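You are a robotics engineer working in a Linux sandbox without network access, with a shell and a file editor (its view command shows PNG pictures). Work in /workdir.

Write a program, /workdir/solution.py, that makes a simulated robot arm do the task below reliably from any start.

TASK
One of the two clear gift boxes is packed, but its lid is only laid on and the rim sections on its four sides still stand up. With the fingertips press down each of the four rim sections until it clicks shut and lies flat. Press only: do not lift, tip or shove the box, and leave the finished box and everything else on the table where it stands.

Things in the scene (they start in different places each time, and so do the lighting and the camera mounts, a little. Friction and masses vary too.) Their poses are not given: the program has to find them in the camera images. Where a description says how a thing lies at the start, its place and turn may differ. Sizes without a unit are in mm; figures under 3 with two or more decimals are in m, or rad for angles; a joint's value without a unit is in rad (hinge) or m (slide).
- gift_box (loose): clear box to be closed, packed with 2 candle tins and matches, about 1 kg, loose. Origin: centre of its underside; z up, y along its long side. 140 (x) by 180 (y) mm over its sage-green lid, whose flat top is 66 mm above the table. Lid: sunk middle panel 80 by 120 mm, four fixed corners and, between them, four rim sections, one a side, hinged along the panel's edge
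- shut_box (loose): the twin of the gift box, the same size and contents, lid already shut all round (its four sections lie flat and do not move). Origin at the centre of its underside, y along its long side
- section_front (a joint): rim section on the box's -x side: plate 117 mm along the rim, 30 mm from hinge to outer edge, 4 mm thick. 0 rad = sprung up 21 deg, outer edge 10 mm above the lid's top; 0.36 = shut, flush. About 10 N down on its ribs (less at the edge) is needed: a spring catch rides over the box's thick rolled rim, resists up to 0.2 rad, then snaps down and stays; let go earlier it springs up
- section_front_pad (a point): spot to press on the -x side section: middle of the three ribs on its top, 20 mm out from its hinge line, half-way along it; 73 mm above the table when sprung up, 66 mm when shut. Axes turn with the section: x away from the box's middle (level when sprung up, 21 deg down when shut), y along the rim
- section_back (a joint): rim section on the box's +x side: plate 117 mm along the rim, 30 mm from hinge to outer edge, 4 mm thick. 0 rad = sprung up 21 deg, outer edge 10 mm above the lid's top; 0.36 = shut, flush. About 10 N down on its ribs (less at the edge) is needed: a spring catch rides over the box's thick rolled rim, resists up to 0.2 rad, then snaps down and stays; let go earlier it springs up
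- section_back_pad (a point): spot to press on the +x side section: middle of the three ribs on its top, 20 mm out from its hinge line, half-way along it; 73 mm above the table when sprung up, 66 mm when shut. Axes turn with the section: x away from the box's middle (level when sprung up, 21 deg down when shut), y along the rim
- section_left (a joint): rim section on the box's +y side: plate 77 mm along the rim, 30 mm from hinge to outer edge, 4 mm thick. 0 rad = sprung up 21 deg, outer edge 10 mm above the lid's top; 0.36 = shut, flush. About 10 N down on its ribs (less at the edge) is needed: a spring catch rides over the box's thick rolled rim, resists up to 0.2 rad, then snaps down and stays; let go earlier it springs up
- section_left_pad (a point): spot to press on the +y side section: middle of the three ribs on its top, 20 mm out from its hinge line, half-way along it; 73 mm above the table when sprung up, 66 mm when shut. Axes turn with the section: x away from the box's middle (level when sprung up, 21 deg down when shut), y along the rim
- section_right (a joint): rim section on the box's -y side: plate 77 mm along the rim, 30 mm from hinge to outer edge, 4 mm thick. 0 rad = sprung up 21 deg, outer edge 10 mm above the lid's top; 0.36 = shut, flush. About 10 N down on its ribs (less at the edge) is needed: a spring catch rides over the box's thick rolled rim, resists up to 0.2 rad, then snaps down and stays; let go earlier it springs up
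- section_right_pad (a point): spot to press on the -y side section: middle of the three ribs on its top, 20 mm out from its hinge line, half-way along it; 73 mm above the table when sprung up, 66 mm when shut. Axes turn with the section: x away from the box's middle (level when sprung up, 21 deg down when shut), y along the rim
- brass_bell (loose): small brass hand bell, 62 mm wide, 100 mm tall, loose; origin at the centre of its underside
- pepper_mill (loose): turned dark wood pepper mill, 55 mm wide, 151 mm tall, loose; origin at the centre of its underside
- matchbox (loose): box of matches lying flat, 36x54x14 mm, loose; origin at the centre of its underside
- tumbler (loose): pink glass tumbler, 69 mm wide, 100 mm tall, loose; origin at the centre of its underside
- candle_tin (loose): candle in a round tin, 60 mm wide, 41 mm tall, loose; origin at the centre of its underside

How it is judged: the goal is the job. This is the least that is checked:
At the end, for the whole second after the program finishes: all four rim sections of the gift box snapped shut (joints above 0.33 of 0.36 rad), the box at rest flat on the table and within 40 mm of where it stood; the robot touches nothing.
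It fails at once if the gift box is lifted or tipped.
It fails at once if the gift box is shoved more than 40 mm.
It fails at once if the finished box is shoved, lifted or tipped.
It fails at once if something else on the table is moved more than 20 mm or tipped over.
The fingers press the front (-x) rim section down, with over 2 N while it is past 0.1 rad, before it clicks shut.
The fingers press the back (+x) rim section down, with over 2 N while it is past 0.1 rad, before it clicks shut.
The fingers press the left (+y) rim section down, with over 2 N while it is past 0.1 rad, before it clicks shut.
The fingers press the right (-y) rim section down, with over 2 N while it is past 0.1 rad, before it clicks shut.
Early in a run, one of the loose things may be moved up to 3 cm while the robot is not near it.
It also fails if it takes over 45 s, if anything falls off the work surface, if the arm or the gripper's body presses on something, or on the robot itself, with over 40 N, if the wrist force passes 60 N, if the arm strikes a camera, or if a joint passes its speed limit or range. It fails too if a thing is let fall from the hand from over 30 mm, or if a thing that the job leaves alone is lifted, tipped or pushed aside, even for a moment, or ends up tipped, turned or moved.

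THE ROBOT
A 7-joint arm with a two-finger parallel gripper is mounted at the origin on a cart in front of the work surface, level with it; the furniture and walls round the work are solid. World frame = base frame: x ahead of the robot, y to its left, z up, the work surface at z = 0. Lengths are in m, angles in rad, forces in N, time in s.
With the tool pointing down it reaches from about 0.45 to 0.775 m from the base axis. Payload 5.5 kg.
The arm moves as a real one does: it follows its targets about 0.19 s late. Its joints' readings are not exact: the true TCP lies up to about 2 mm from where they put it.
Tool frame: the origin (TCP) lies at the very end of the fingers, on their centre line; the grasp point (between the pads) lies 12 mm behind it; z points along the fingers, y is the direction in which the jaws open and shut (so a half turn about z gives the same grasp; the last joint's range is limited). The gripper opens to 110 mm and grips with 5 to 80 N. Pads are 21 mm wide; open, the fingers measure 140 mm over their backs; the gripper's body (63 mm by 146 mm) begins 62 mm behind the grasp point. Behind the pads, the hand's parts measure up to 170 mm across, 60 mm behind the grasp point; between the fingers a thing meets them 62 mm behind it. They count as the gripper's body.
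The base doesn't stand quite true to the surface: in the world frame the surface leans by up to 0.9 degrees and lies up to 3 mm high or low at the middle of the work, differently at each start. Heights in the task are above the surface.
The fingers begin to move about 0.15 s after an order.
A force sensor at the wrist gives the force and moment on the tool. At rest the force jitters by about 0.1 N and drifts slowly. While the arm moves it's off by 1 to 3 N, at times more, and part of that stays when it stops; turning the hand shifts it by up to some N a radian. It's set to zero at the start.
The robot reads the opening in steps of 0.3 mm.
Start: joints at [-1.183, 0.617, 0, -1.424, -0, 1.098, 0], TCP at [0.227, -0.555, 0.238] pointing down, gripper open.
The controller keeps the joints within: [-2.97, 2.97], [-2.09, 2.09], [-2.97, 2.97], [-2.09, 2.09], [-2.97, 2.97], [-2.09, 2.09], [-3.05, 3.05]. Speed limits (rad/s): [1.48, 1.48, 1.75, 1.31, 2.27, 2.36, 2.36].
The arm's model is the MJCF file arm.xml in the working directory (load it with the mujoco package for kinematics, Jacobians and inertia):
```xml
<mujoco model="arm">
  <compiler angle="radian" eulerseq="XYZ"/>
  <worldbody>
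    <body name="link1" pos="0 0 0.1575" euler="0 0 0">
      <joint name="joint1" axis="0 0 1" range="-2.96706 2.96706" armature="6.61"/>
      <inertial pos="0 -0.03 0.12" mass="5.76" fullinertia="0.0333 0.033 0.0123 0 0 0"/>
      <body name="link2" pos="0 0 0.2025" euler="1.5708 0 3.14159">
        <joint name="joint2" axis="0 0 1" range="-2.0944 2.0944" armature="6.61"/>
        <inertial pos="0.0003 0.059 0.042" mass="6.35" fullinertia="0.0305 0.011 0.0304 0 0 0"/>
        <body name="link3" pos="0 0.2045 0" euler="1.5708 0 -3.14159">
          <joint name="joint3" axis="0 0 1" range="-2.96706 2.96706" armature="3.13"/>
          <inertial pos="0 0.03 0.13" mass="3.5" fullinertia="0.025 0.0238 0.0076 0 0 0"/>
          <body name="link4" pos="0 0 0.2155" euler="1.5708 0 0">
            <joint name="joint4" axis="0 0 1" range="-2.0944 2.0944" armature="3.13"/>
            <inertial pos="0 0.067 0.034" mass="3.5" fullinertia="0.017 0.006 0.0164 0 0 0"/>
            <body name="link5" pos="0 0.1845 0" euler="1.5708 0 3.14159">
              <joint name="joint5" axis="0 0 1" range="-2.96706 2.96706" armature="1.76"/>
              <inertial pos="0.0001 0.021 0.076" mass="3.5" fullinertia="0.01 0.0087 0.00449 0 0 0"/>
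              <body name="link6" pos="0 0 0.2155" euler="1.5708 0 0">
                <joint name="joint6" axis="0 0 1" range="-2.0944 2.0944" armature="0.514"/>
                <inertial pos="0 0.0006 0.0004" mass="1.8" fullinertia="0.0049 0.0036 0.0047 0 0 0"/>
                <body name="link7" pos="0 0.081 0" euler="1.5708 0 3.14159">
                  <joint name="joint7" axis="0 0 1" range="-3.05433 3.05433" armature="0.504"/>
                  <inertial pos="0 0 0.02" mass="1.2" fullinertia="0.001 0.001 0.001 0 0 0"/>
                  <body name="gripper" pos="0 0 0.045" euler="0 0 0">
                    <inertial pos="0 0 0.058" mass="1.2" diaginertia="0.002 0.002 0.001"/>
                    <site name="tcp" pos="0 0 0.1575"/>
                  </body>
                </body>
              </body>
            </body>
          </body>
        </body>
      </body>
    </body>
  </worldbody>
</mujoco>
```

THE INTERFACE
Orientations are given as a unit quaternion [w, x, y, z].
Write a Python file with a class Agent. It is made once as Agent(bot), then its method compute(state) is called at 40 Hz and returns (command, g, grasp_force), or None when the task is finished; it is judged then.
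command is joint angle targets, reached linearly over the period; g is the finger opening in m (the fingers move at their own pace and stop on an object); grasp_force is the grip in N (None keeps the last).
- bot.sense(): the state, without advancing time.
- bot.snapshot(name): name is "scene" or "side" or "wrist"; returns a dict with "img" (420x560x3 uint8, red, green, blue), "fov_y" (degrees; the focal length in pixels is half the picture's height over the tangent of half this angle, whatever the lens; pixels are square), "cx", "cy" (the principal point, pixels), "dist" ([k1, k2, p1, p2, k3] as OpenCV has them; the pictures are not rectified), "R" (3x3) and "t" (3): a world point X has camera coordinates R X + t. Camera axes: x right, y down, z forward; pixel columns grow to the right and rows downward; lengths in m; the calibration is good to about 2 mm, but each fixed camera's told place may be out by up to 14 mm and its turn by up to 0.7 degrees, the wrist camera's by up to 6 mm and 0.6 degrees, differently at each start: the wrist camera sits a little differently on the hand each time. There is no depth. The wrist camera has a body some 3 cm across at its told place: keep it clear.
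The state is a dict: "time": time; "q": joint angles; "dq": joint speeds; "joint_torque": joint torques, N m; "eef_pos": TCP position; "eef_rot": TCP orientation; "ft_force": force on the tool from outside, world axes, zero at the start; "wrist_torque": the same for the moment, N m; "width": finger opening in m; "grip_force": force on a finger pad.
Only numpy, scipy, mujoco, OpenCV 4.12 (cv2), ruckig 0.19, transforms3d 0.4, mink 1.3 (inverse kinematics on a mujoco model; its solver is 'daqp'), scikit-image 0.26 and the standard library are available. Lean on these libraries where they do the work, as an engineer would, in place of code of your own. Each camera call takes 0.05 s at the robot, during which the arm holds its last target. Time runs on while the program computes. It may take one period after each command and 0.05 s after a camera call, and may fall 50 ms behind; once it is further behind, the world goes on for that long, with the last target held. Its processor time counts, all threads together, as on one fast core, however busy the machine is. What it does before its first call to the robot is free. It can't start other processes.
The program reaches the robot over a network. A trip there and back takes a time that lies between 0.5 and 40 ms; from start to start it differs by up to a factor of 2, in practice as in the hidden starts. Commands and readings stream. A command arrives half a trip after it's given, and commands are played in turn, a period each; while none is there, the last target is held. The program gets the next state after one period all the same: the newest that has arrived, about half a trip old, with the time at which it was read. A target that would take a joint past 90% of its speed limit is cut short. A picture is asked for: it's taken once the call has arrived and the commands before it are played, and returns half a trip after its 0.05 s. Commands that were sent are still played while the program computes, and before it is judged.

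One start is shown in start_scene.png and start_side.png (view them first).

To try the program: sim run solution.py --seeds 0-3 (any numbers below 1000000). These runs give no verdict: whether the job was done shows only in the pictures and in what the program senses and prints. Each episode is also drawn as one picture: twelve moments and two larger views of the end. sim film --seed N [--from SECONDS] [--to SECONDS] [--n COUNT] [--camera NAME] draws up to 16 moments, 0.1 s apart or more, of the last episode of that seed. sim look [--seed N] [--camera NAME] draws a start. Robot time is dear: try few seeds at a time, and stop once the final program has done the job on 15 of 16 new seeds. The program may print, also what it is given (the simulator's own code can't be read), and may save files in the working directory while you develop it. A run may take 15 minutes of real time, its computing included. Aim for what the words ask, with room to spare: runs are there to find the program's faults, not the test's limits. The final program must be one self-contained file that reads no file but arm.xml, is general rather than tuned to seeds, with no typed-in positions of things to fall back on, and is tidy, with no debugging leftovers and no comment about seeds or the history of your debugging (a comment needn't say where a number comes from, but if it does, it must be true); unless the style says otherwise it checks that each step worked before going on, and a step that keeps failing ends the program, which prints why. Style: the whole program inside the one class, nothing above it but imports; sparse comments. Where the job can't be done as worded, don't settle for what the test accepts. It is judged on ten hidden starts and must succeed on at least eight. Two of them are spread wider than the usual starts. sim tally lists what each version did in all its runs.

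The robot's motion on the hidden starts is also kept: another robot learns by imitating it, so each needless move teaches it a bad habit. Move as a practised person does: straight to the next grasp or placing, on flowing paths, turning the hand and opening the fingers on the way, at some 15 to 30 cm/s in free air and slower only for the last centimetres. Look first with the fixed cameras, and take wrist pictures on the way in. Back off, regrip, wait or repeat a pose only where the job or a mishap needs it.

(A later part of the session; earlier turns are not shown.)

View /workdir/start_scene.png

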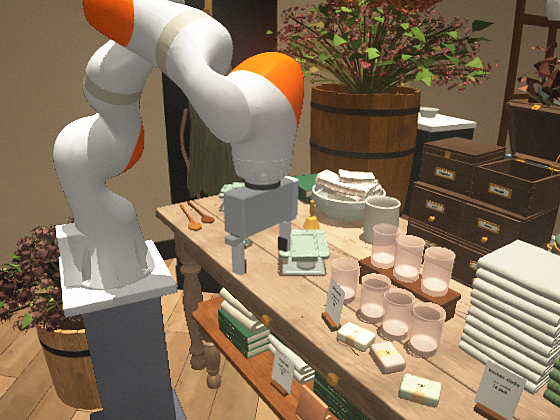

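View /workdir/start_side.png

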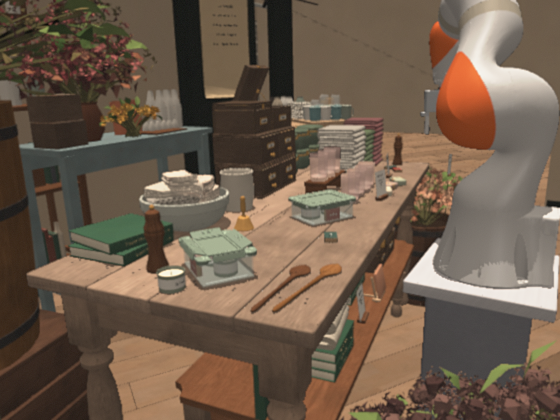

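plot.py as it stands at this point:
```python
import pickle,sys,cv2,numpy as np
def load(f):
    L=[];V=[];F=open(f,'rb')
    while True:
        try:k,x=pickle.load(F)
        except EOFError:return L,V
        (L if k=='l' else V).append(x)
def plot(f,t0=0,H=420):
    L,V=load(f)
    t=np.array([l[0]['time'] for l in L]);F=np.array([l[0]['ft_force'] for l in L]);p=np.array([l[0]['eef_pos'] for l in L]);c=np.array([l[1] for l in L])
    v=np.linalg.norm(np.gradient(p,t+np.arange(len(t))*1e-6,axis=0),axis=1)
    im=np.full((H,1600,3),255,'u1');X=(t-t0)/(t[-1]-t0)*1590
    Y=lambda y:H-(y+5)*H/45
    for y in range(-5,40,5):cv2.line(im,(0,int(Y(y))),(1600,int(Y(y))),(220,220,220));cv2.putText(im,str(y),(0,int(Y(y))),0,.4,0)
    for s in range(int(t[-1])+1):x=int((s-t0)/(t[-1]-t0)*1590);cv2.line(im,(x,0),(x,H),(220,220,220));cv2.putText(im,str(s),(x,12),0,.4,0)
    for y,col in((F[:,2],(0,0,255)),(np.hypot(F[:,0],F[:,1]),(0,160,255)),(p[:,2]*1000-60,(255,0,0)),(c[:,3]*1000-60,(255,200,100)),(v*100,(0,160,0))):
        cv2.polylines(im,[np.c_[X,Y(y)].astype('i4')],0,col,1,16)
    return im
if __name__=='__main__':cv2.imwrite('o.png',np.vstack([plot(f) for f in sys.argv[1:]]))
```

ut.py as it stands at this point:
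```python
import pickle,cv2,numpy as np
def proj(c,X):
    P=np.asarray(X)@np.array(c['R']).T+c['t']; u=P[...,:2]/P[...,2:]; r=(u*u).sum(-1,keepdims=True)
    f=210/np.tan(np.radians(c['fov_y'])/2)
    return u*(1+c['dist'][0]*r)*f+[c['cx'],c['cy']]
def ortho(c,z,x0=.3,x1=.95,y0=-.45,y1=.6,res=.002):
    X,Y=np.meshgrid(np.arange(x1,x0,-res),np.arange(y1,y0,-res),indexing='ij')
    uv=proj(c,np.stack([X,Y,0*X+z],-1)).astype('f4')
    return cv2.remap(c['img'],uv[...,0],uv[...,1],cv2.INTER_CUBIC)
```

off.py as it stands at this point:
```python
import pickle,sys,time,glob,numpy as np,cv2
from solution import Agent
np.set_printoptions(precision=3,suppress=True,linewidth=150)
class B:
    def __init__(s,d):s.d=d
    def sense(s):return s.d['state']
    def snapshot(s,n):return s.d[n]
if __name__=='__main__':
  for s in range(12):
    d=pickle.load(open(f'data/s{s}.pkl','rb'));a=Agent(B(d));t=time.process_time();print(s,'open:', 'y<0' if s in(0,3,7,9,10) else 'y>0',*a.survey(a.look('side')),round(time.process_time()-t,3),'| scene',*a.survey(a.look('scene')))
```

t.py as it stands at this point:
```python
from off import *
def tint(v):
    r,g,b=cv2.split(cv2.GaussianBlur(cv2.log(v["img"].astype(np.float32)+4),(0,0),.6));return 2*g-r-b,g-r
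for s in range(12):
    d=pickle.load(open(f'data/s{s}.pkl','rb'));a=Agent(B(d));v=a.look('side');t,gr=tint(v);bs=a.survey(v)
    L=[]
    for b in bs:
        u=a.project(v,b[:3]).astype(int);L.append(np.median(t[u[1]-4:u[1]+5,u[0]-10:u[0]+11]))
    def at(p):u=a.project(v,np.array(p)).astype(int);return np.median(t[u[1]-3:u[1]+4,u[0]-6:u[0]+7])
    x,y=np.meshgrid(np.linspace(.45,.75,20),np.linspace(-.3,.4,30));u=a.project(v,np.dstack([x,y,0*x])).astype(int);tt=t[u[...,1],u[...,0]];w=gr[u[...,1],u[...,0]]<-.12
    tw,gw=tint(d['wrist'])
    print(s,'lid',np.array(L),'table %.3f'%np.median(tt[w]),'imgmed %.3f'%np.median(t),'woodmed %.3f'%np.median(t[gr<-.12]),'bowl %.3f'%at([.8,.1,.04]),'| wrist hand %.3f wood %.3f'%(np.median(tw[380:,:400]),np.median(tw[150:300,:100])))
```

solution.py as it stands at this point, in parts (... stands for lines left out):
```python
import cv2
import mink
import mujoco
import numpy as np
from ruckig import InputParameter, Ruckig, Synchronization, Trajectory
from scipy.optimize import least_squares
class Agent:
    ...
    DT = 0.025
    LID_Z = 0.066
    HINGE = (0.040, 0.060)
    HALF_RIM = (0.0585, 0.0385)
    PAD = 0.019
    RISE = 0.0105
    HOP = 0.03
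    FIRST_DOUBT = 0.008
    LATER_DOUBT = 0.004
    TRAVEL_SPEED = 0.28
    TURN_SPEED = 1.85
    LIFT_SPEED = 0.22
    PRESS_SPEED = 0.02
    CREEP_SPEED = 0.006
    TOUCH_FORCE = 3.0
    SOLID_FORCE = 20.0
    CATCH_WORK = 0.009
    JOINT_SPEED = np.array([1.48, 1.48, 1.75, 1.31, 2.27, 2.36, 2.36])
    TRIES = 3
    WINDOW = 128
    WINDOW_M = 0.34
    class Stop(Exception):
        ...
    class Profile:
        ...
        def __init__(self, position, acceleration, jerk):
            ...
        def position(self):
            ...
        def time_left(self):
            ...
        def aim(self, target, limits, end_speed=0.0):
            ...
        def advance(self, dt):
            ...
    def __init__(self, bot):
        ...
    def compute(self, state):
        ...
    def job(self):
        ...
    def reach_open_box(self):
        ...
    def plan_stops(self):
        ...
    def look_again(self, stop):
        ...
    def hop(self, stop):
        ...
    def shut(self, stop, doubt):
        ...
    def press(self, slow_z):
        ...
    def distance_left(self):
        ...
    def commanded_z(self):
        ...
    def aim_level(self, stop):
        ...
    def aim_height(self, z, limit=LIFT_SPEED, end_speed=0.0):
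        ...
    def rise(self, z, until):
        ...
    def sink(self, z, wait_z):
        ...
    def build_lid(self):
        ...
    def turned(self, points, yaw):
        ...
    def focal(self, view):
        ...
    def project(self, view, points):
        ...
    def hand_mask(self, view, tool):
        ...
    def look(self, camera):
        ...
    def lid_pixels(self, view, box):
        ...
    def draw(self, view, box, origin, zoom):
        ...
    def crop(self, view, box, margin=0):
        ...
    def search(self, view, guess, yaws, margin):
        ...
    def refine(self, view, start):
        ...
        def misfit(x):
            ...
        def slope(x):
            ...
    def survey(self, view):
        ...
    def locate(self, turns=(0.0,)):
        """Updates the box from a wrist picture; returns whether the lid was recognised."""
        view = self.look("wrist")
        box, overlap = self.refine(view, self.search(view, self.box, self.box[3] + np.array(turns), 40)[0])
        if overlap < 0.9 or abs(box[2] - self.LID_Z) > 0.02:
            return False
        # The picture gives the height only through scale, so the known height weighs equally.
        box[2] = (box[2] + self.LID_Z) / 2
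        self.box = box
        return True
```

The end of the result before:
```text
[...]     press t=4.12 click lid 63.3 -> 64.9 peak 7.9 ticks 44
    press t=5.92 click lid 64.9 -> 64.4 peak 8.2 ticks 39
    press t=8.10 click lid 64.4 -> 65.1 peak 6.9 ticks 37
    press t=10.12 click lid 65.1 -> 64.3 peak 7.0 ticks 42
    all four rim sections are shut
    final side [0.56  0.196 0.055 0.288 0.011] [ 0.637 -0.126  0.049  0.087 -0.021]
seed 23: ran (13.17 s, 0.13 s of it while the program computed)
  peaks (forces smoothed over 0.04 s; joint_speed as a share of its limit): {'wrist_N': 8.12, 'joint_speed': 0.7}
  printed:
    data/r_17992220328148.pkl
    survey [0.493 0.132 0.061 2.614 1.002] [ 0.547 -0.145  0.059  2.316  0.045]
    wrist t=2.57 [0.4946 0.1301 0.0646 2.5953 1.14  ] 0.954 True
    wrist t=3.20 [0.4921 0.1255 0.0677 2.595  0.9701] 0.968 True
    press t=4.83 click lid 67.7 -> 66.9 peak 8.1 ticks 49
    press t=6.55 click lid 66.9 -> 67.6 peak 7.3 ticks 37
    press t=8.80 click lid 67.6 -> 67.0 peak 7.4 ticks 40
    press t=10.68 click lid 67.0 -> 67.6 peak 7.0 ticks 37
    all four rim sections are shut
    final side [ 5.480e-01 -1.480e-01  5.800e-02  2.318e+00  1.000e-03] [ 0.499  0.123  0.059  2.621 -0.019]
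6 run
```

```bash
cd /workdir; cat > fin.py <<'E'
from plot import *
from ut import proj
T=[]
for f in sys.argv[1:]:
    L,V=load(f);b=L[-1][2];row=[]
    for v,c,t in [x for x in V if x[1]=='side'][:1]+V[-4:-2]:
        u=proj(v,b[:3]);d=(v['R']@b[:3]+v['t'])[2];k=400/(.28*455/d)
        row.append(cv2.warpAffine(v['img'][...,::-1].copy(),np.array([[k,0,200-k*u[0]],[0,k,100-k*u[1]]]),(400,240),flags=2))
    row.append(cv2.resize([x for x in V if x[1]=='wrist'][0][0]['img'][...,::-1],(320,240)))
    T.append(np.hstack(row))
cv2.imwrite('z.png',np.vstack(T))
E
python fin.py data/r_17992219652105.pkl data/r_17992219652072.pkl data/r_17992219665235.pkl data/r_17992219663878.pkl data/r_179922203*
python plot.py data/r_17992219652105.pkl data/r_17992219665235.pkl
python - <<'E'
from plot import *
for f in ('data/r_17992219652105.pkl','data/r_17992219665235.pkl'):
    L,V=load(f);print(f)
    for l in L:
        z=l[0]['eef_pos'][2]
        if z<l[2][2]+.0125: print('%.1f:%.1f'%(z*1e3,l[0]['ft_force'][2]),end=' ');p=1
        elif globals().get('p'):print();p=0
E
```

View /workdir/z.png

View /workdir/o.png

```text
data/r_17992219652105.pkl
76.0:0.1 75.5:-0.1 75.0:1.2 74.4:1.2 73.9:1.5 73.4:3.8 72.9:5.1 72.4:5.8 71.9:6.4 71.4:6.8 70.9:6.8 70.4:6.3 70.0:5.8 69.5:5.4 69.2:4.8 68.8:3.8 68.5:3.2 68.2:2.6 68.0:2.1 67.8:1.6 67.5:1.0 67.3:0.6 67.1:0.0 66.8:0.2 66.6:-0.1 66.3:-0.2 66.0:-0.1 65.8:-0.1 65.6:0.1 65.4:0.0 65.3:-0.2 65.4:-0.3 65.6:-0.8 66.0:-0.9 66.7:-0.9 67.8:-0.7 69.1:-1.2 70.7:-0.9 72.6:0.0 74.6:-0.7 
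75.7:-0.3 75.2:0.2 74.6:1.1 74.1:1.2 73.6:2.8 73.1:4.6 72.6:5.8 72.1:6.3 71.6:6.7 71.2:6.7 70.7:6.6 70.3:6.4 69.9:5.6 69.5:5.0 69.1:4.0 68.7:3.1 68.4:2.6 68.1:1.4 67.8:0.6 67.5:-0.2 67.3:0.1 67.0:0.2 66.7:0.3 66.5:0.4 66.2:0.3 66.0:0.2 65.7:0.2 65.6:0.1 65.4:0.0 65.3:-0.1 65.4:-0.3 65.6:-0.3 66.0:-0.4 66.8:-1.2 67.8:-1.1 69.1:-1.1 70.8:-0.5 72.7:-0.2 74.7:0.2 
75.8:0.2 75.3:0.5 74.7:0.3 74.2:0.4 73.6:0.2 73.1:1.0 72.6:0.8 72.1:1.8 71.6:3.8 71.1:5.3 70.6:6.4 70.2:7.1 69.7:6.9 69.2:6.5 68.7:6.3 68.3:5.6 67.9:4.4 67.5:3.6 67.1:3.1 66.8:2.3 66.5:1.5 66.2:0.8 65.9:0.0 65.6:0.2 65.4:0.3 65.1:0.3 64.8:0.3 64.6:0.2 64.4:-0.1 64.2:-0.1 64.2:-0.3 64.2:-0.3 64.4:-0.7 64.8:-0.8 65.5:-1.4 66.6:-1.7 67.9:-1.4 69.5:-0.9 71.4:-0.8 73.5:-0.8 
74.6:2.4 74.0:3.6 73.5:4.0 73.0:4.6 72.4:4.8 71.9:4.5 71.4:4.1 70.9:3.8 70.4:3.3 70.0:2.3 69.6:1.5 69.3:0.8 68.9:0.2 68.6:-0.3 68.3:-0.3 68.1:-0.0 67.8:-0.2 67.6:-0.4 67.4:-0.3 67.3:-0.1 67.2:-0.5 67.2:-0.6 67.5:-1.1 67.9:-1.1 68.6:-1.2 69.7:-0.9 71.2:-1.2 73.1:-1.6 75.4:-1.1 78.2:-0.8 
data/r_17992219665235.pkl
80.3:0.4 79.7:0.3 79.2:1.0 78.7:1.3 78.2:1.3 77.6:3.7 77.2:4.9 76.7:5.9 76.2:6.4 75.7:6.8 75.2:6.5 74.7:6.2 74.3:5.9 73.9:5.4 73.5:4.6 73.2:3.9 72.8:3.7 72.5:2.9 72.3:2.2 72.0:1.6 71.8:1.2 71.5:0.5 71.3:0.2 71.0:0.2 70.7:0.1 70.5:0.1 70.2:-0.1 70.1:-0.2 69.9:-0.1 69.8:-0.3 69.9:-0.6 70.1:-0.6 70.5:-1.2 71.2:-1.2 72.3:-1.2 73.6:-1.3 75.2:-1.2 77.1:-0.8 79.2:0.1 
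80.3:1.0 79.7:0.6 79.2:2.4 78.6:3.8 78.1:4.9 77.7:5.2 77.2:5.7 76.7:5.6 76.2:5.7 75.7:5.4 75.3:4.8 74.9:4.3 74.5:3.6 74.1:2.5 73.7:1.5 73.4:0.6 73.1:0.5 72.8:0.3 72.5:0.4 72.2:0.4 72.0:0.1 71.7:0.1 71.5:-0.0 71.3:-0.3 71.1:-0.3 71.0:-0.4 71.1:-0.8 71.3:-1.1 71.7:-1.1 72.4:-0.9 73.4:-1.1 74.8:-1.5 76.4:-1.3 78.3:-0.6 80.3:-0.1 
81.5:0.1 80.9:0.3 80.4:0.7 79.8:1.4 79.3:2.4 78.9:3.7 78.4:4.7 77.9:5.4 77.5:5.8 77.0:5.9 76.5:6.1 76.1:5.8 75.6:5.4 75.2:4.8 74.7:3.9 74.4:3.5 74.0:3.0 73.7:2.0 73.4:1.1 73.1:0.2 72.8:0.2 72.5:0.3 72.2:0.2 72.0:0.2 71.7:0.3 71.5:0.1 71.3:0.2 71.1:0.1 71.0:-0.3 71.0:-0.4 71.2:-0.2 71.7:-0.8 72.4:-1.1 73.4:-1.1 74.7:-0.9 76.3:-1.1 78.2:-0.5 80.3:-0.6 
81.4:0.1 80.8:0.3 80.3:0.6 79.7:0.8 79.2:1.3 78.7:1.2 78.2:2.0 77.7:3.7 77.2:5.4 76.7:6.4 76.2:6.7 75.7:7.0 75.2:6.6 74.8:5.9 74.3:5.5 73.9:4.9 73.5:4.1 73.2:3.5 72.9:2.5 72.6:1.9 72.3:1.2 72.0:0.7 71.8:0.1 71.5:0.3 71.2:0.6 71.0:0.2 70.7:0.3 70.5:0.1 70.3:0.0 70.2:-0.0 70.1:-0.2 70.1:-0.5 70.4:-0.8 70.8:-1.1 71.5:-1.6 72.6:-1.9 74.1:-1.7 76.0:-1.4 78.3:-1.5
```

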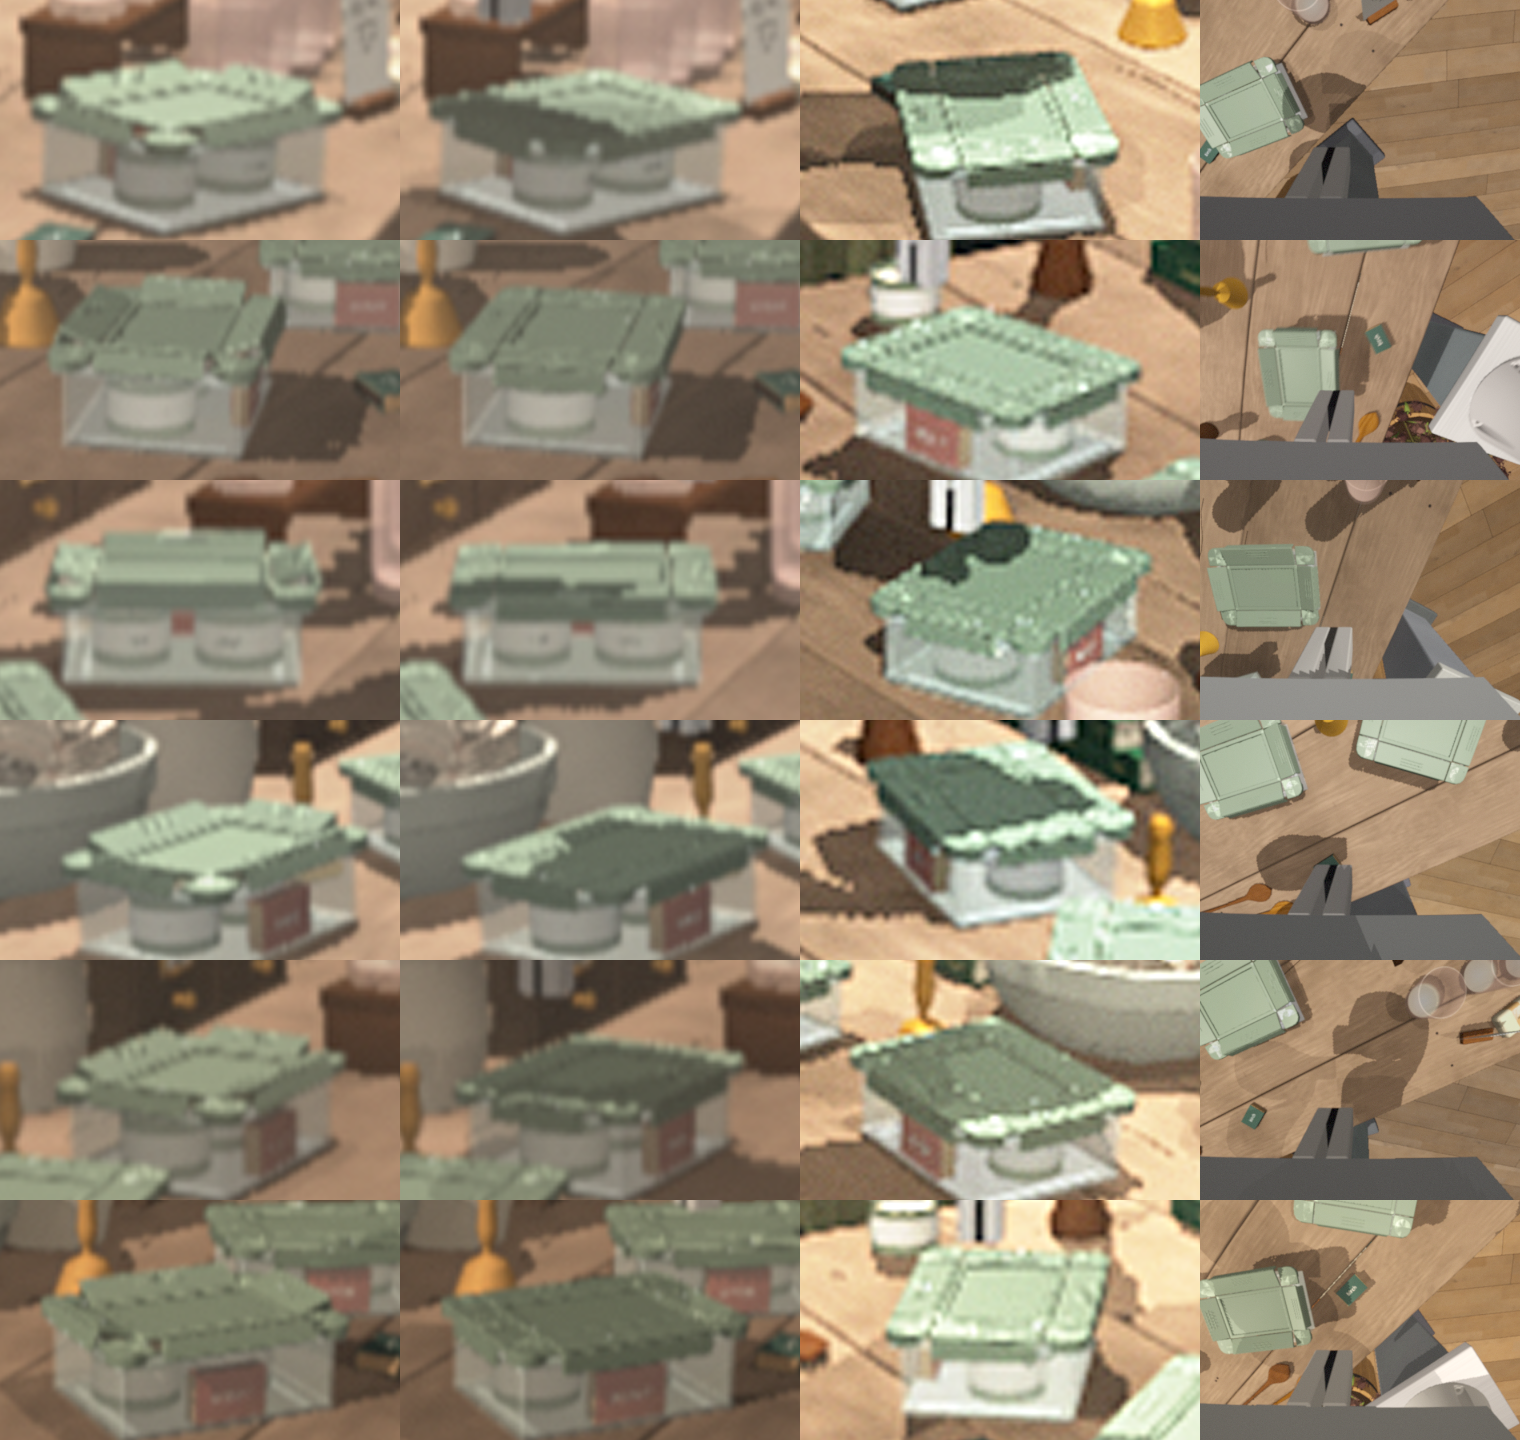

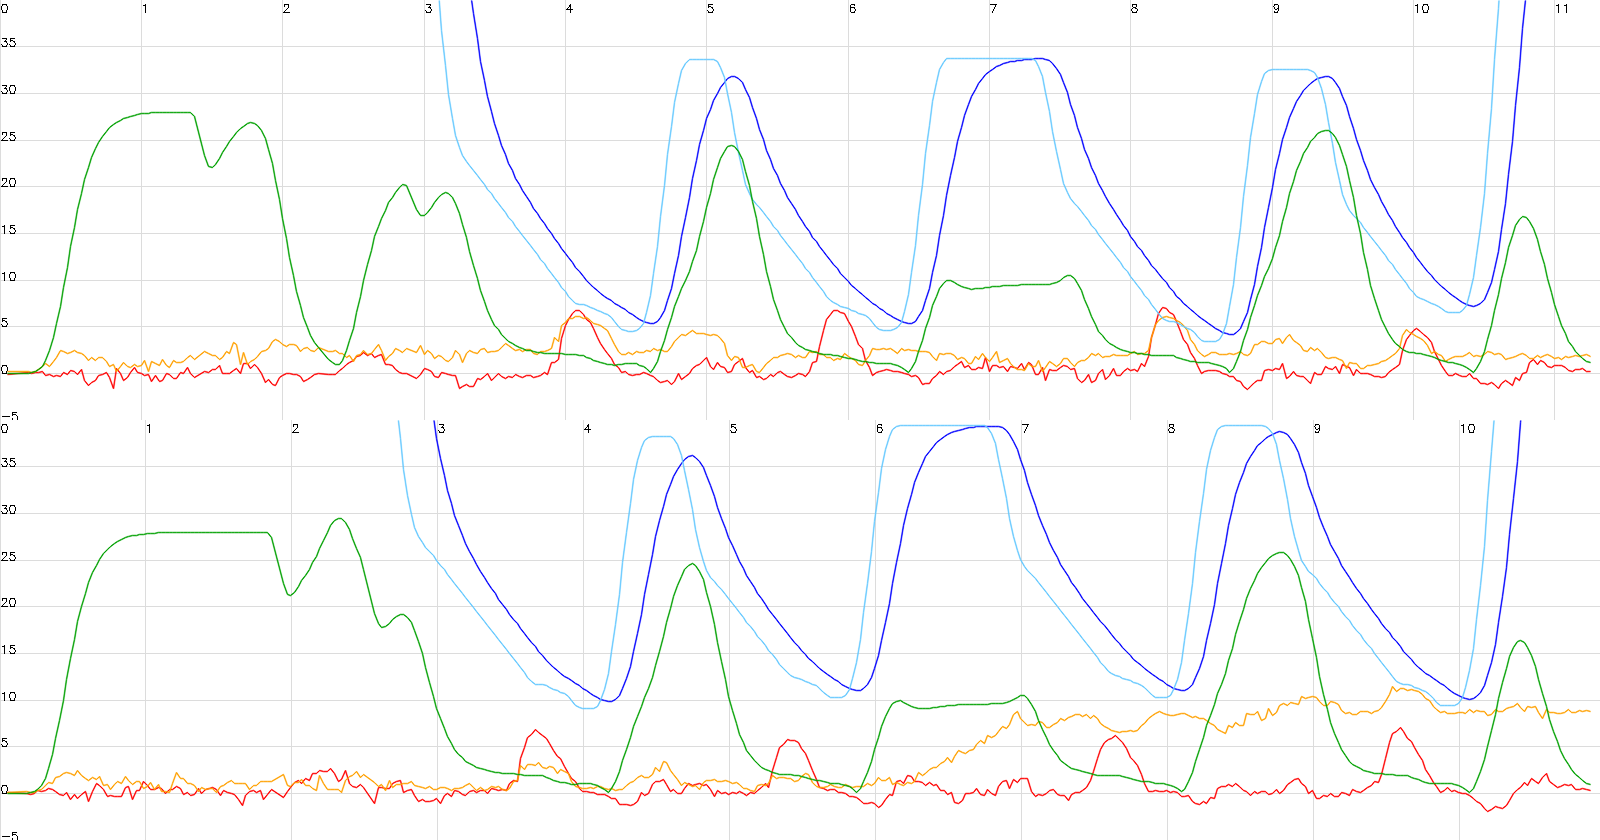

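```bash
cd /workdir; cat > t.py <<'E'
from off import *
from plot import load
d=pickle.load(open('data/s5.pkl','rb'));a=Agent(B(d))
for f in sorted(glob.glob('data/r_*')):
    L,V=load(f);b=L[-1][2].copy();b[2]=.066
    for v,c,t in V[:-4]:
        if c!='wrist':continue
        d['wrist']=v;w=a.look('wrist');o=[]
        for dy,dp in ((0,0),(.25,.04),(-.25,-.04),(.7,0),(1.57,0)):
            g=b.copy();g[:2]+=dp;x,ov=a.refine(w,a.search(w,g,[b[3]+dy],40)[0]);o.append('%.2f(%2.0fmm %.2f z%2.0f)'%(ov,np.linalg.norm(x[:2]-b[:2])*1e3,x[3]-b[3],x[2]*1e3))
        print(f[-10:-4],*o)
E
OMP_NUM_THREADS=1 python t.py; ls pics | tail -8
```

```text
652072 0.96( 5mm -0.01 z53) 0.95( 8mm 0.03 z44) 0.96( 5mm 0.00 z52) 0.82(22mm 0.61 z15) 0.82( 9mm 1.54 z25)
652072 0.98( 0mm -0.00 z57) 0.98( 0mm -0.00 z56) 0.98( 0mm -0.00 z56) 0.84( 2mm 0.48 z 6) 0.78(15mm 1.60 z17)
652105 0.89( 4mm -0.01 z59) 0.87(15mm 0.05 z36) 0.89( 5mm -0.00 z58) 0.77(36mm 0.67 z 3) 0.76(19mm 1.55 z57)
652105 0.93( 0mm 0.00 z61) 0.89( 3mm 0.05 z43) 0.92( 1mm -0.00 z54) 0.81(15mm 0.66 z12) 0.78(24mm 1.62 z65)
652105 0.94( 0mm -0.00 z62) 0.93( 1mm 0.01 z59) 0.94( 0mm 0.00 z62) 0.83(14mm 0.68 z20) 0.79(24mm 1.62 z70)
663878 0.96( 4mm -0.00 z60) 0.92(10mm 0.14 z51) 0.96( 4mm -0.01 z60) 0.88(27mm 0.63 z-0) 0.93(33mm 1.58 z91)
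663878 0.95( 0mm -0.00 z65) 0.95( 0mm 0.00 z63) 0.95( 0mm 0.00 z63) 0.82( 7mm 0.56 z18) 0.80(23mm 1.59 z74)
665235 0.98( 2mm -0.00 z68) 0.97( 5mm 0.01 z63) 0.97( 3mm 0.00 z68) 0.82(24mm 0.63 z14) 0.80(24mm 1.55 z72)
665235 0.98( 0mm 0.00 z70) 0.97( 1mm 0.01 z67) 0.98( 0mm -0.00 z70) 0.86(14mm 0.66 z20) 0.82(22mm 1.66 z69)
318500 0.95( 5mm -0.01 z55) 0.91(20mm 0.24 z37) 0.95( 5mm -0.01 z56) 0.88(39mm 0.71 z-22) 0.92(27mm 1.59 z82)
318500 0.93( 0mm 0.00 z61) 0.93( 0mm 0.00 z60) 0.93( 0mm 0.00 z60) 0.80( 6mm 0.63 z19) 0.80(27mm 1.59 z72)
328148 0.95( 5mm 0.00 z65) 0.95( 7mm 0.01 z59) 0.95( 5mm 0.00 z63) 0.81(32mm 0.63 z 6) 0.79(36mm 1.59 z104)
328148 0.97( 0mm 0.00 z70) 0.96( 1mm 0.01 z67) 0.97( 0mm 0.00 z70) 0.84(14mm 0.68 z25) 0.81(22mm 1.70 z66)
film_21_1.png
film_27_11.png
film_27_20.png
film_27_21.png
film_27_22.png
film_27_23.png
film_27_7.png
look_1.png
```

```bash
cd /workdir; sed -i 's/overlap < 0.9 or abs(box\[2\] - self.LID_Z) > 0.02:/overlap < 0.85 or abs(box[2] - self.LID_Z) > 0.025:/; s/PAD = 0.019/PAD = 0.017/' solution.py; cat solution.py; awk 'length>120' solution.py
```

View /workdir/pics/film_27_21.png

```text
import cv2
import mink
import mujoco
import numpy as np
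from ruckig import InputParameter, Ruckig, Synchronization, Trajectory
from scipy.optimize import least_squares


class Agent:
    """Finds the box whose rim sections stand up and clicks them shut with closed fingertips.

    A box is the vector [x, y, height of the lid's top, yaw, lift]; lift is 1 with the
    sections sprung up and 0 with them shut. Sides and hand headings are counted in quarter
    turns from the box's x axis; the heading points from the fingers to the wrist camera.
    """

    DT = 0.025
    LID_Z = 0.066
    HINGE = (0.040, 0.060)
    HALF_RIM = (0.0585, 0.0385)
    PAD = 0.017
    RISE = 0.0105
    HOP = 0.03
    FIRST_DOUBT = 0.008
    LATER_DOUBT = 0.004
    TRAVEL_SPEED = 0.28
    TURN_SPEED = 1.85
    LIFT_SPEED = 0.22
    PRESS_SPEED = 0.02
    CREEP_SPEED = 0.006
    TOUCH_FORCE = 3.0
    SOLID_FORCE = 20.0
    CATCH_WORK = 0.009
    JOINT_SPEED = np.array([1.48, 1.48, 1.75, 1.31, 2.27, 2.36, 2.36])
    TRIES = 3
    WINDOW = 128
    WINDOW_M = 0.34

    class Stop(Exception):
        pass

    class Profile:
        """Jerk-limited motion of a few axes, planned anew whenever its goal changes."""

        def __init__(self, position, acceleration, jerk):
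            self.planner = Ruckig(len(position))
            self.path = Trajectory(len(position))
            self.plan = InputParameter(len(position))
            self.plan.current_position = position
            self.plan.max_acceleration, self.plan.max_jerk = acceleration, jerk
            self.plan.synchronization = Synchronization.Phase
            self.goal = None
            self.aim(position, [1.0] * len(position))

        @property
        def position(self):
            return self.plan.current_position

        @property
        def time_left(self):
            return max(self.path.duration - self.clock, 0.0)

        def aim(self, target, limits, end_speed=0.0):
            if self.goal != (target, end_speed):
                self.goal, self.clock = (target, end_speed), 0.0
                self.plan.target_position, self.plan.max_velocity = target, limits
                self.plan.target_velocity = [end_speed] * len(target)
                self.planner.calculate(self.plan, self.path)

        def advance(self, dt):
            self.clock += dt
            plan = self.plan
            plan.current_position, plan.current_velocity, plan.current_acceleration = self.path.at_time(self.clock)
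            return self.position

    def __init__(self, bot):
        cv2.setNumThreads(1)
        model = mujoco.MjModel.from_xml_path("arm.xml")
        self.arm = mink.Configuration(model)
        self.tool_task = mink.FrameTask("tcp", "site", position_cost=1.0, orientation_cost=0.02)
        self.elbow_task = mink.PostureTask(model, cost=[0, 0, 0.05, 0, 0, 0, 0])
        self.elbow_task.set_target(np.zeros(7))
        self.limits = [mink.ConfigurationLimit(model, min_distance_from_limits=0.02)]
        self.build_lid()

        self.bot = bot
        self.state = bot.sense()
        self.arm.update(self.state["q"])
        tool = self.arm.get_transform_frame_to_world("tcp", "site")
        x, y, self.cruise_z = tool.translation()
        to_camera = -tool.rotation().as_matrix()[:, 0]
        self.level = self.Profile([x, y, np.arctan2(to_camera[1], to_camera[0])], [1.2, 1.2, 8], [9, 9, 60])
        self.height = self.Profile([self.cruise_z], [1.0], [12])
        self.pace = 1.0
        self.hand = self.hand_mask(bot.snapshot("wrist"), tool)
        self.script = self.job()

    def compute(self, state):
        self.state = state
        try:
            next(self.script)
        except StopIteration:
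            return None
        x, y, heading = self.level.advance(self.pace * self.DT)
        z, = self.height.advance(self.pace * self.DT)
        turn = mink.SO3.from_z_radians(heading) @ mink.SO3.from_y_radians(np.pi)
        self.tool_task.set_target(mink.SE3.from_rotation_and_translation(turn, np.array([x, y, z])))
        before = self.arm.q
        for _ in range(3):
            speed = mink.solve_ik(self.arm, [self.tool_task, self.elbow_task], self.DT, "daqp",
                                  damping=1e-6, limits=self.limits)
            self.arm.integrate_inplace(speed, self.DT)
        # The clock of both profiles slows when a joint nears its speed limit.
        share = np.max(np.abs(self.arm.q - before) / self.JOINT_SPEED) / self.DT
        self.pace = min(1.0, self.pace * 0.8 / max(share, 0.1))
        return self.arm.q, 0.0, 20.0

    # The job

    def job(self):
        try:
            stops = yield from self.reach_open_box()
            yield from self.shut(stops[0], self.FIRST_DOUBT)
            for stop in stops[1:]:
                yield from self.hop(stop)
                yield from self.shut(stop, self.LATER_DOUBT)
            print("all four rim sections are shut")
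        except self.Stop as why:
            print("stopped:", why)
        self.aim_height(max(self.commanded_z(), self.LID_Z + 0.07))
        while self.height.time_left or self.level.time_left:
            yield

    def reach_open_box(self):
        """Flies to the first section, checking the box with the wrist camera; returns the stops."""
        for box in self.survey(self.look("side")):
            self.box = np.array([*box[:2], self.LID_Z, *box[3:]])
            stops = self.plan_stops()
            self.aim_level(stops[0])
            while self.distance_left() > 0.13:
                yield
            if not self.locate():
                yield from self.look_again(stops[0])
            lift_from_above = self.box[4]
            if box[4] + lift_from_above < 1:
                continue
            self.aim_level(stops[0])
            while self.commanded_z() > self.LID_Z + 0.08:
                self.sink(self.box[2] + self.RISE + self.FIRST_DOUBT, self.cruise_z)
                yield
            if not self.locate():
                yield from self.look_again(stops[0])
            if lift_from_above + self.box[4] > 1:
                return stops
            yield from self.rise(self.cruise_z, self.cruise_z - 0.05)
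        raise self.Stop("no box with raised rim sections was found")

    def plan_stops(self):
        """(side, heading) pairs: the hand lies along the rim, so its body stays over the box.

        The first heading is across the way in, which puts the box in the wide side of the picture.
        """
        way = self.box[:2] - self.state["eef_pos"][:2]
        across = np.arctan2(abs(way[1]), way[0]) - np.pi / 2
        first = round((across - self.box[3]) / (np.pi / 2))
        outward = (np.arctan2(self.box[1], self.box[0]) - self.box[3]) / (np.pi / 2)
        second = first + (1 if first < outward else -1)
        return [(first + 2, first), (first, first), (second, second), (second + 2, second)]

    def look_again(self, stop):
        """Takes a picture from rest, from where the whole lid is in view."""
        yield from self.rise(self.cruise_z, self.LID_Z + 0.03)
        self.aim_level((stop[1] + 2, stop[1]))
        while self.height.time_left or self.level.time_left:
            yield
        for _ in range(self.TRIES):
            for _ in range(8):
                yield
            if self.locate(turns=np.arange(-4, 5) * np.pi / 9):
                return
        raise self.Stop("the wrist camera cannot find the lid")

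    def hop(self, stop):
        yield from self.rise(self.box[2] + self.HOP, self.commanded_z() + 0.002)
        self.aim_level(stop)
        yield from self.rise(self.box[2] + self.HOP, self.box[2] + 2 * self.RISE)

    def shut(self, stop, doubt):
        """Presses one section until it is shut; doubt is the allowance for the lid's height."""
        earlier = None
        for _ in range(self.TRIES):
            if earlier:
                top = self.box[2]
                yield from self.look_again(stop)
                self.box[2] = top
            self.aim_level(stop)
            slow_z = self.box[2] + self.RISE + doubt
            while self.commanded_z() > slow_z + self.PRESS_SPEED * self.DT:
                self.sink(slow_z, self.box[2] + self.HOP)
                yield
            felt = yield from self.press(slow_z)
            if felt == "click":
                return
            print(f"no click on side {stop[0] % 4}: felt {felt}")
            # A raised section always yields: one that is solid again after a fresh look lies flat.
            if felt == earlier == "solid":
                return
            earlier = felt
        raise self.Stop("a rim section would not click shut")

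    def press(self, slow_z):
        """Pushes down until the catch gives way; returns "click", "solid" or "nothing".

        The arm is stiff and lags, so it runs only to a floor above the flat lid and creeps from there.
        """
        floor = self.box[2] + 0.003
        trail, touch_z = [], None
        while True:
            z, reading = self.state["eef_pos"][2], self.state["ft_force"][2]
            if touch_z is None:
                # The sensor's offset wanders, so zero is what it read a few millimetres higher.
                zero = np.median([f for h, f in trail if 0.0015 < h - z < 0.006] or [reading])
                if reading - zero > self.TOUCH_FORCE and z < slow_z:
                    touch_z, peak, work = z, reading - zero, 0.0
                    if z > self.box[2] + 0.005:
                        floor = z - 0.006
            else:
                force = reading - zero
                peak = max(peak, force)
                work += min(force, 10.0) * (trail[-1][0] - z)
                if force > self.SOLID_FORCE:
                    self.box[2] = z + 0.001
                    return "click" if work > 0.02 else "solid"
                if force < 0.4 * peak:
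                    if work > self.CATCH_WORK:
                        break
                    touch_z = None
            if z < self.box[2] - 0.009:
                return "nothing"
            trail.append((z, reading))
            if self.commanded_z() < floor + 0.0003:
                floor -= self.CREEP_SPEED * self.DT
            self.aim_height(floor, self.PRESS_SPEED)
            yield

        # The catch gives way about half-way down; follow through to just short of the flat lid.
        stroke = np.clip(touch_z - z, 0.003, 0.0048)
        self.box[2] = z - 0.9 * stroke
        self.aim_height(z - 0.72 * stroke, self.PRESS_SPEED)
        for _ in range(16):
            if z - self.state["eef_pos"][2] > 0.4 * stroke or self.state["ft_force"][2] - zero > peak:
                break
            yield
        return "click"

    # Motion: one jerk-limited profile for [x, y, heading] and one for the height

    def distance_left(self):
        return np.hypot(*np.subtract(self.level.goal[0], self.level.position)[:2])

    def commanded_z(self):
        return self.height.position[0]

    def aim_level(self, stop):
        side, heading = self.box[3] + np.array(stop) * np.pi / 2
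        pad = self.box[:2] + (self.HINGE[stop[0] % 2] + self.PAD) * np.array([np.cos(side), np.sin(side)])
        way = np.abs(pad - self.level.position[:2]) + 1e-6
        self.level.aim([*pad, heading], [self.TRAVEL_SPEED * way.max() / np.hypot(*way)] * 2 + [self.TURN_SPEED])

    def aim_height(self, z, limit=LIFT_SPEED, end_speed=0.0):
        self.height.aim([z], [limit], end_speed)

    def rise(self, z, until):
        self.aim_height(z)
        while self.commanded_z() < until:
            yield

    def sink(self, z, wait_z):
        """Heads for z at pressing speed, but not so early as to arrive before the level move ends."""
        self.aim_height(z, end_speed=-self.PRESS_SPEED)
        if self.level.time_left > self.height.time_left + 2 * self.DT:
            self.aim_height(wait_z)

    # Vision: the lid's outline is drawn and matched to the sage green in a picture

    def build_lid(self):
        """Convex pieces of the lid, shut and open, relative to the middle of its top."""
        hx, hy = self.HINGE
        fixed = [np.array([[x, y, z] for x in (-hx, hx) for y in (-hy, hy) for z in (-0.004, 0)])]
        arc = np.linspace(0, np.pi / 2, 4)
        corner = [(0, 0), (0.03, 0), (0, 0.03), *zip(0.018 + 0.012 * np.cos(arc), 0.018 + 0.012 * np.sin(arc))]
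        fixed += [np.array([[sx * (hx + u), sy * (hy + v), z] for u, v in corner for z in (-0.008, 0)])
                  for sx in (-1, 1) for sy in (-1, 1)]
        plate = [(0, 0), (0, -0.004), (0.03, 0), (0.03, -0.004)]
        skirt = [(0.027, 0), (0.027, -0.018), (0.03, 0), (0.03, -0.018)]
        shapes = []
        for angle in (0.0, 0.36):
            c, s = np.cos(angle), np.sin(angle)
            parts = list(fixed)
            for side in range(4):
                for profile in (plate, skirt):
                    points = [[self.HINGE[side % 2] + u * c - v * s, end * self.HALF_RIM[side % 2], u * s + v * c]
                              for u, v in profile for end in (-1, 1)]
                    parts.append(self.turned(np.array(points), side * np.pi / 2))
            shapes.append(np.vstack(parts))
        self.lid_shut, self.lid_open = shapes
        ends = np.cumsum([len(p) for p in parts])
        self.lid_parts = [slice(end - len(p), end) for p, end in zip(parts, ends)]

    def turned(self, points, yaw):
        c, s = np.cos(yaw), np.sin(yaw)
        return points @ [[c, s, 0], [-s, c, 0], [0, 0, 1]]

    def focal(self, view):
        return view["img"].shape[0] / 2 / np.tan(np.radians(view["fov_y"]) / 2)

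    def project(self, view, points):
        p = points @ view["R"].T + view["t"]
        uv = p[..., :2] / p[..., 2:]
        r2 = np.minimum((uv ** 2).sum(-1, keepdims=True), 2.0)
        return uv * (1 + view["dist"][0] * r2) * self.focal(view) + [view["cx"], view["cy"]]

    def hand_mask(self, view, tool):
        """0 where the closed fingers and the gripper's body hide the scene, else 1."""
        mask = np.ones(view["img"].shape[:2], np.float32)
        for half_x, half_y, depths in ((0.018, 0.024, (0.003, -0.075)), (0.033, 0.090, (-0.074, -0.100))):
            corners = np.array([[x, y, z] for x in (-half_x, half_x) for y in (-half_y, half_y) for z in depths])
            uv = self.project(view, corners @ tool.rotation().as_matrix().T + tool.translation())
            cv2.fillConvexPoly(mask, cv2.convexHull(uv.astype(np.int32)), 0)
        return mask

    def look(self, camera):
        view = dict(self.bot.snapshot(camera))
        red, green, blue = cv2.split(cv2.GaussianBlur(cv2.log(view["img"].astype(np.float32) + 4), (0, 0), 0.6))
        tint, warmth = 2 * green - red - blue, red - green
        # The wood is neutral between green and magenta, so it shows the camera's colour cast.
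        tint -= np.median(tint[::6, ::6][warmth[::6, ::6] >= np.median(warmth[::6, ::6])])
        sage = np.clip((tint - 0.06) / 0.09, 0, 1) * np.clip((0.38 - tint) / 0.05, 0, 1)
        view["sage"] = sage * (warmth < 0.13)
        view["seen"] = self.hand if camera == "wrist" else np.ones_like(tint)
        view["eye"] = -view["R"].T @ view["t"]
        return view

    def lid_pixels(self, view, box):
        points = self.lid_shut + box[4] * (self.lid_open - self.lid_shut)
        return self.project(view, self.turned(points, box[3]) + box[:3])

    def draw(self, view, box, origin, zoom):
        uv = (self.lid_pixels(view, box) - origin) * zoom
        fine = np.round((uv * 3 + 1) * 16).astype(np.int32)
        canvas = np.zeros((3 * self.WINDOW,) * 2, np.uint8)
        for part in self.lid_parts:
            cv2.fillConvexPoly(canvas, cv2.convexHull(fine[part]), 255, cv2.LINE_8, 4)
        small = cv2.resize(canvas, (self.WINDOW,) * 2, interpolation=cv2.INTER_AREA)
        return cv2.GaussianBlur(small.astype(np.float32) / 255, (0, 0), 0.8)

    def crop(self, view, box, margin=0):
        depth = (view["R"] @ box[:3] + view["t"])[2]
        zoom = self.WINDOW / self.WINDOW_M * depth / self.focal(view)
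        origin = self.project(view, box[:3]) - self.WINDOW / 2 / zoom
        warp = np.column_stack([zoom * np.eye(2), margin - zoom * origin])
        size = (self.WINDOW + 2 * margin,) * 2
        sage = cv2.GaussianBlur(view["sage"], (0, 0), max(0.3, 0.6 / zoom - 0.3))
        return cv2.warpAffine(sage, warp, size), cv2.warpAffine(view["seen"], warp, size), origin, zoom

    def search(self, view, guess, yaws, margin):
        """The best place for each yaw as the outline is slid over the picture, best first."""
        sage, seen, origin, zoom = self.crop(view, guess, margin)
        votes = cv2.pyrDown((2 * sage - 1) * seen)
        found = []
        for yaw in yaws:
            box = np.array([*guess[:3], yaw, guess[4]])
            scores = cv2.matchTemplate(votes, cv2.pyrDown(self.draw(view, box, origin, zoom)), cv2.TM_CCORR)
            _, score, _, at = cv2.minMaxLoc(scores)
            shift = (2 * np.array(at) - margin) * self.WINDOW_M / self.WINDOW
            ray = box[:3] + shift @ view["R"][:2] - view["eye"]
            box[:3] = view["eye"] + ray * (guess[2] - view["eye"][2]) / ray[2]
            found.append((score, box))
        return [box for _, box in sorted(found, key=lambda f: -f[0])]

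    def refine(self, view, start):
        """Returns the fitted box and how well its outline overlaps the green (0 to 1)."""
        sage, seen, origin, zoom = self.crop(view, start)
        outline = self.draw(view, start, origin, zoom)
        if (outline * seen).sum() <= 0.4 * outline.sum():
            return start, 0.0
        band = (cv2.morphologyEx(outline, cv2.MORPH_GRADIENT, np.ones((11, 11))) > 0.5) & (seen > 0.9)
        steps = np.diag([0, 0, 0, 0.02, 0.15])
        steps[:2, :3] = 0.001 * view["R"][:2]
        steps[2, :3] = 0.01 * (start[:3] - view["eye"])

        def misfit(x):
            box = start + x @ steps
            return np.append((self.draw(view, box, origin, zoom) - sage)[band], (box[2] - self.LID_Z) / 0.015)

        def slope(x):
            here = misfit(x)
            return np.column_stack([misfit(x + d) - here for d in np.eye(5)])

        x = least_squares(misfit, np.zeros(5), slope, x_scale=5, loss="soft_l1", f_scale=0.4, max_nfev=7).x
        box = start + x @ steps
        outline = self.draw(view, box, origin, zoom)
        near = seen * (cv2.dilate(outline, np.ones((7, 7))) > 0.5)
        return box, (np.minimum(outline, sage) * near).sum() / ((np.maximum(outline, sage) * near).sum() + 1e-6)

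    def survey(self, view):
        """The lids that a fixed camera sees within the arm's reach, the most lifted first."""
        cell = 0.005
        x, y = np.meshgrid(np.arange(0.2, 0.9, cell), np.arange(-0.8, 0.8, cell))
        uv = self.project(view, np.dstack([x, y, np.full_like(x, self.LID_Z)])).astype(np.float32)
        plan = cv2.remap(view["sage"], uv[..., 0], uv[..., 1], cv2.INTER_LINEAR)
        blobs = cv2.GaussianBlur(plan, (0, 0), 0.04 / cell) * (np.hypot(x, y) < 0.85)
        spots = []
        while len(spots) < 3 and blobs.max() > 0.5:
            spots.append(np.array([x.flat[blobs.argmax()], y.flat[blobs.argmax()], self.LID_Z]))
            blobs[np.hypot(x - spots[-1][0], y - spots[-1][1]) < 0.18] = 0
        boxes = []
        for spot in sorted(spots, key=lambda p: np.linalg.norm(p - view["eye"])):
            starts = self.search(view, np.array([*spot, 0.0, 0.5]), np.arange(18) * np.pi / 18, 12)
            rival = next(s for s in starts if abs(np.sin(s[3] - starts[0][3])) > 0.45)
            box, overlap = max((self.refine(view, s) for s in (starts[0], rival)), key=lambda f: f[1])
            if overlap > 0.7 and abs(box[2] - self.LID_Z) < 0.07:
                boxes.append(box)
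                # A nearer lid may hide part of the next one.
                cv2.fillConvexPoly(view["seen"], cv2.convexHull(self.lid_pixels(view, box).astype(np.int32)), 0)
        return sorted(boxes, key=lambda b: -b[4])

    def locate(self, turns=(0.0,)):
        """Updates the box from a wrist picture; returns whether the lid was recognised."""
        view = self.look("wrist")
        box, overlap = self.refine(view, self.search(view, self.box, self.box[3] + np.array(turns), 40)[0])
        if overlap < 0.85 or abs(box[2] - self.LID_Z) > 0.025:
            return False
        # The picture gives the height only through scale, so the known height weighs equally.
        box[2] = (box[2] + self.LID_Z) / 2
        self.box = box
        return True
```

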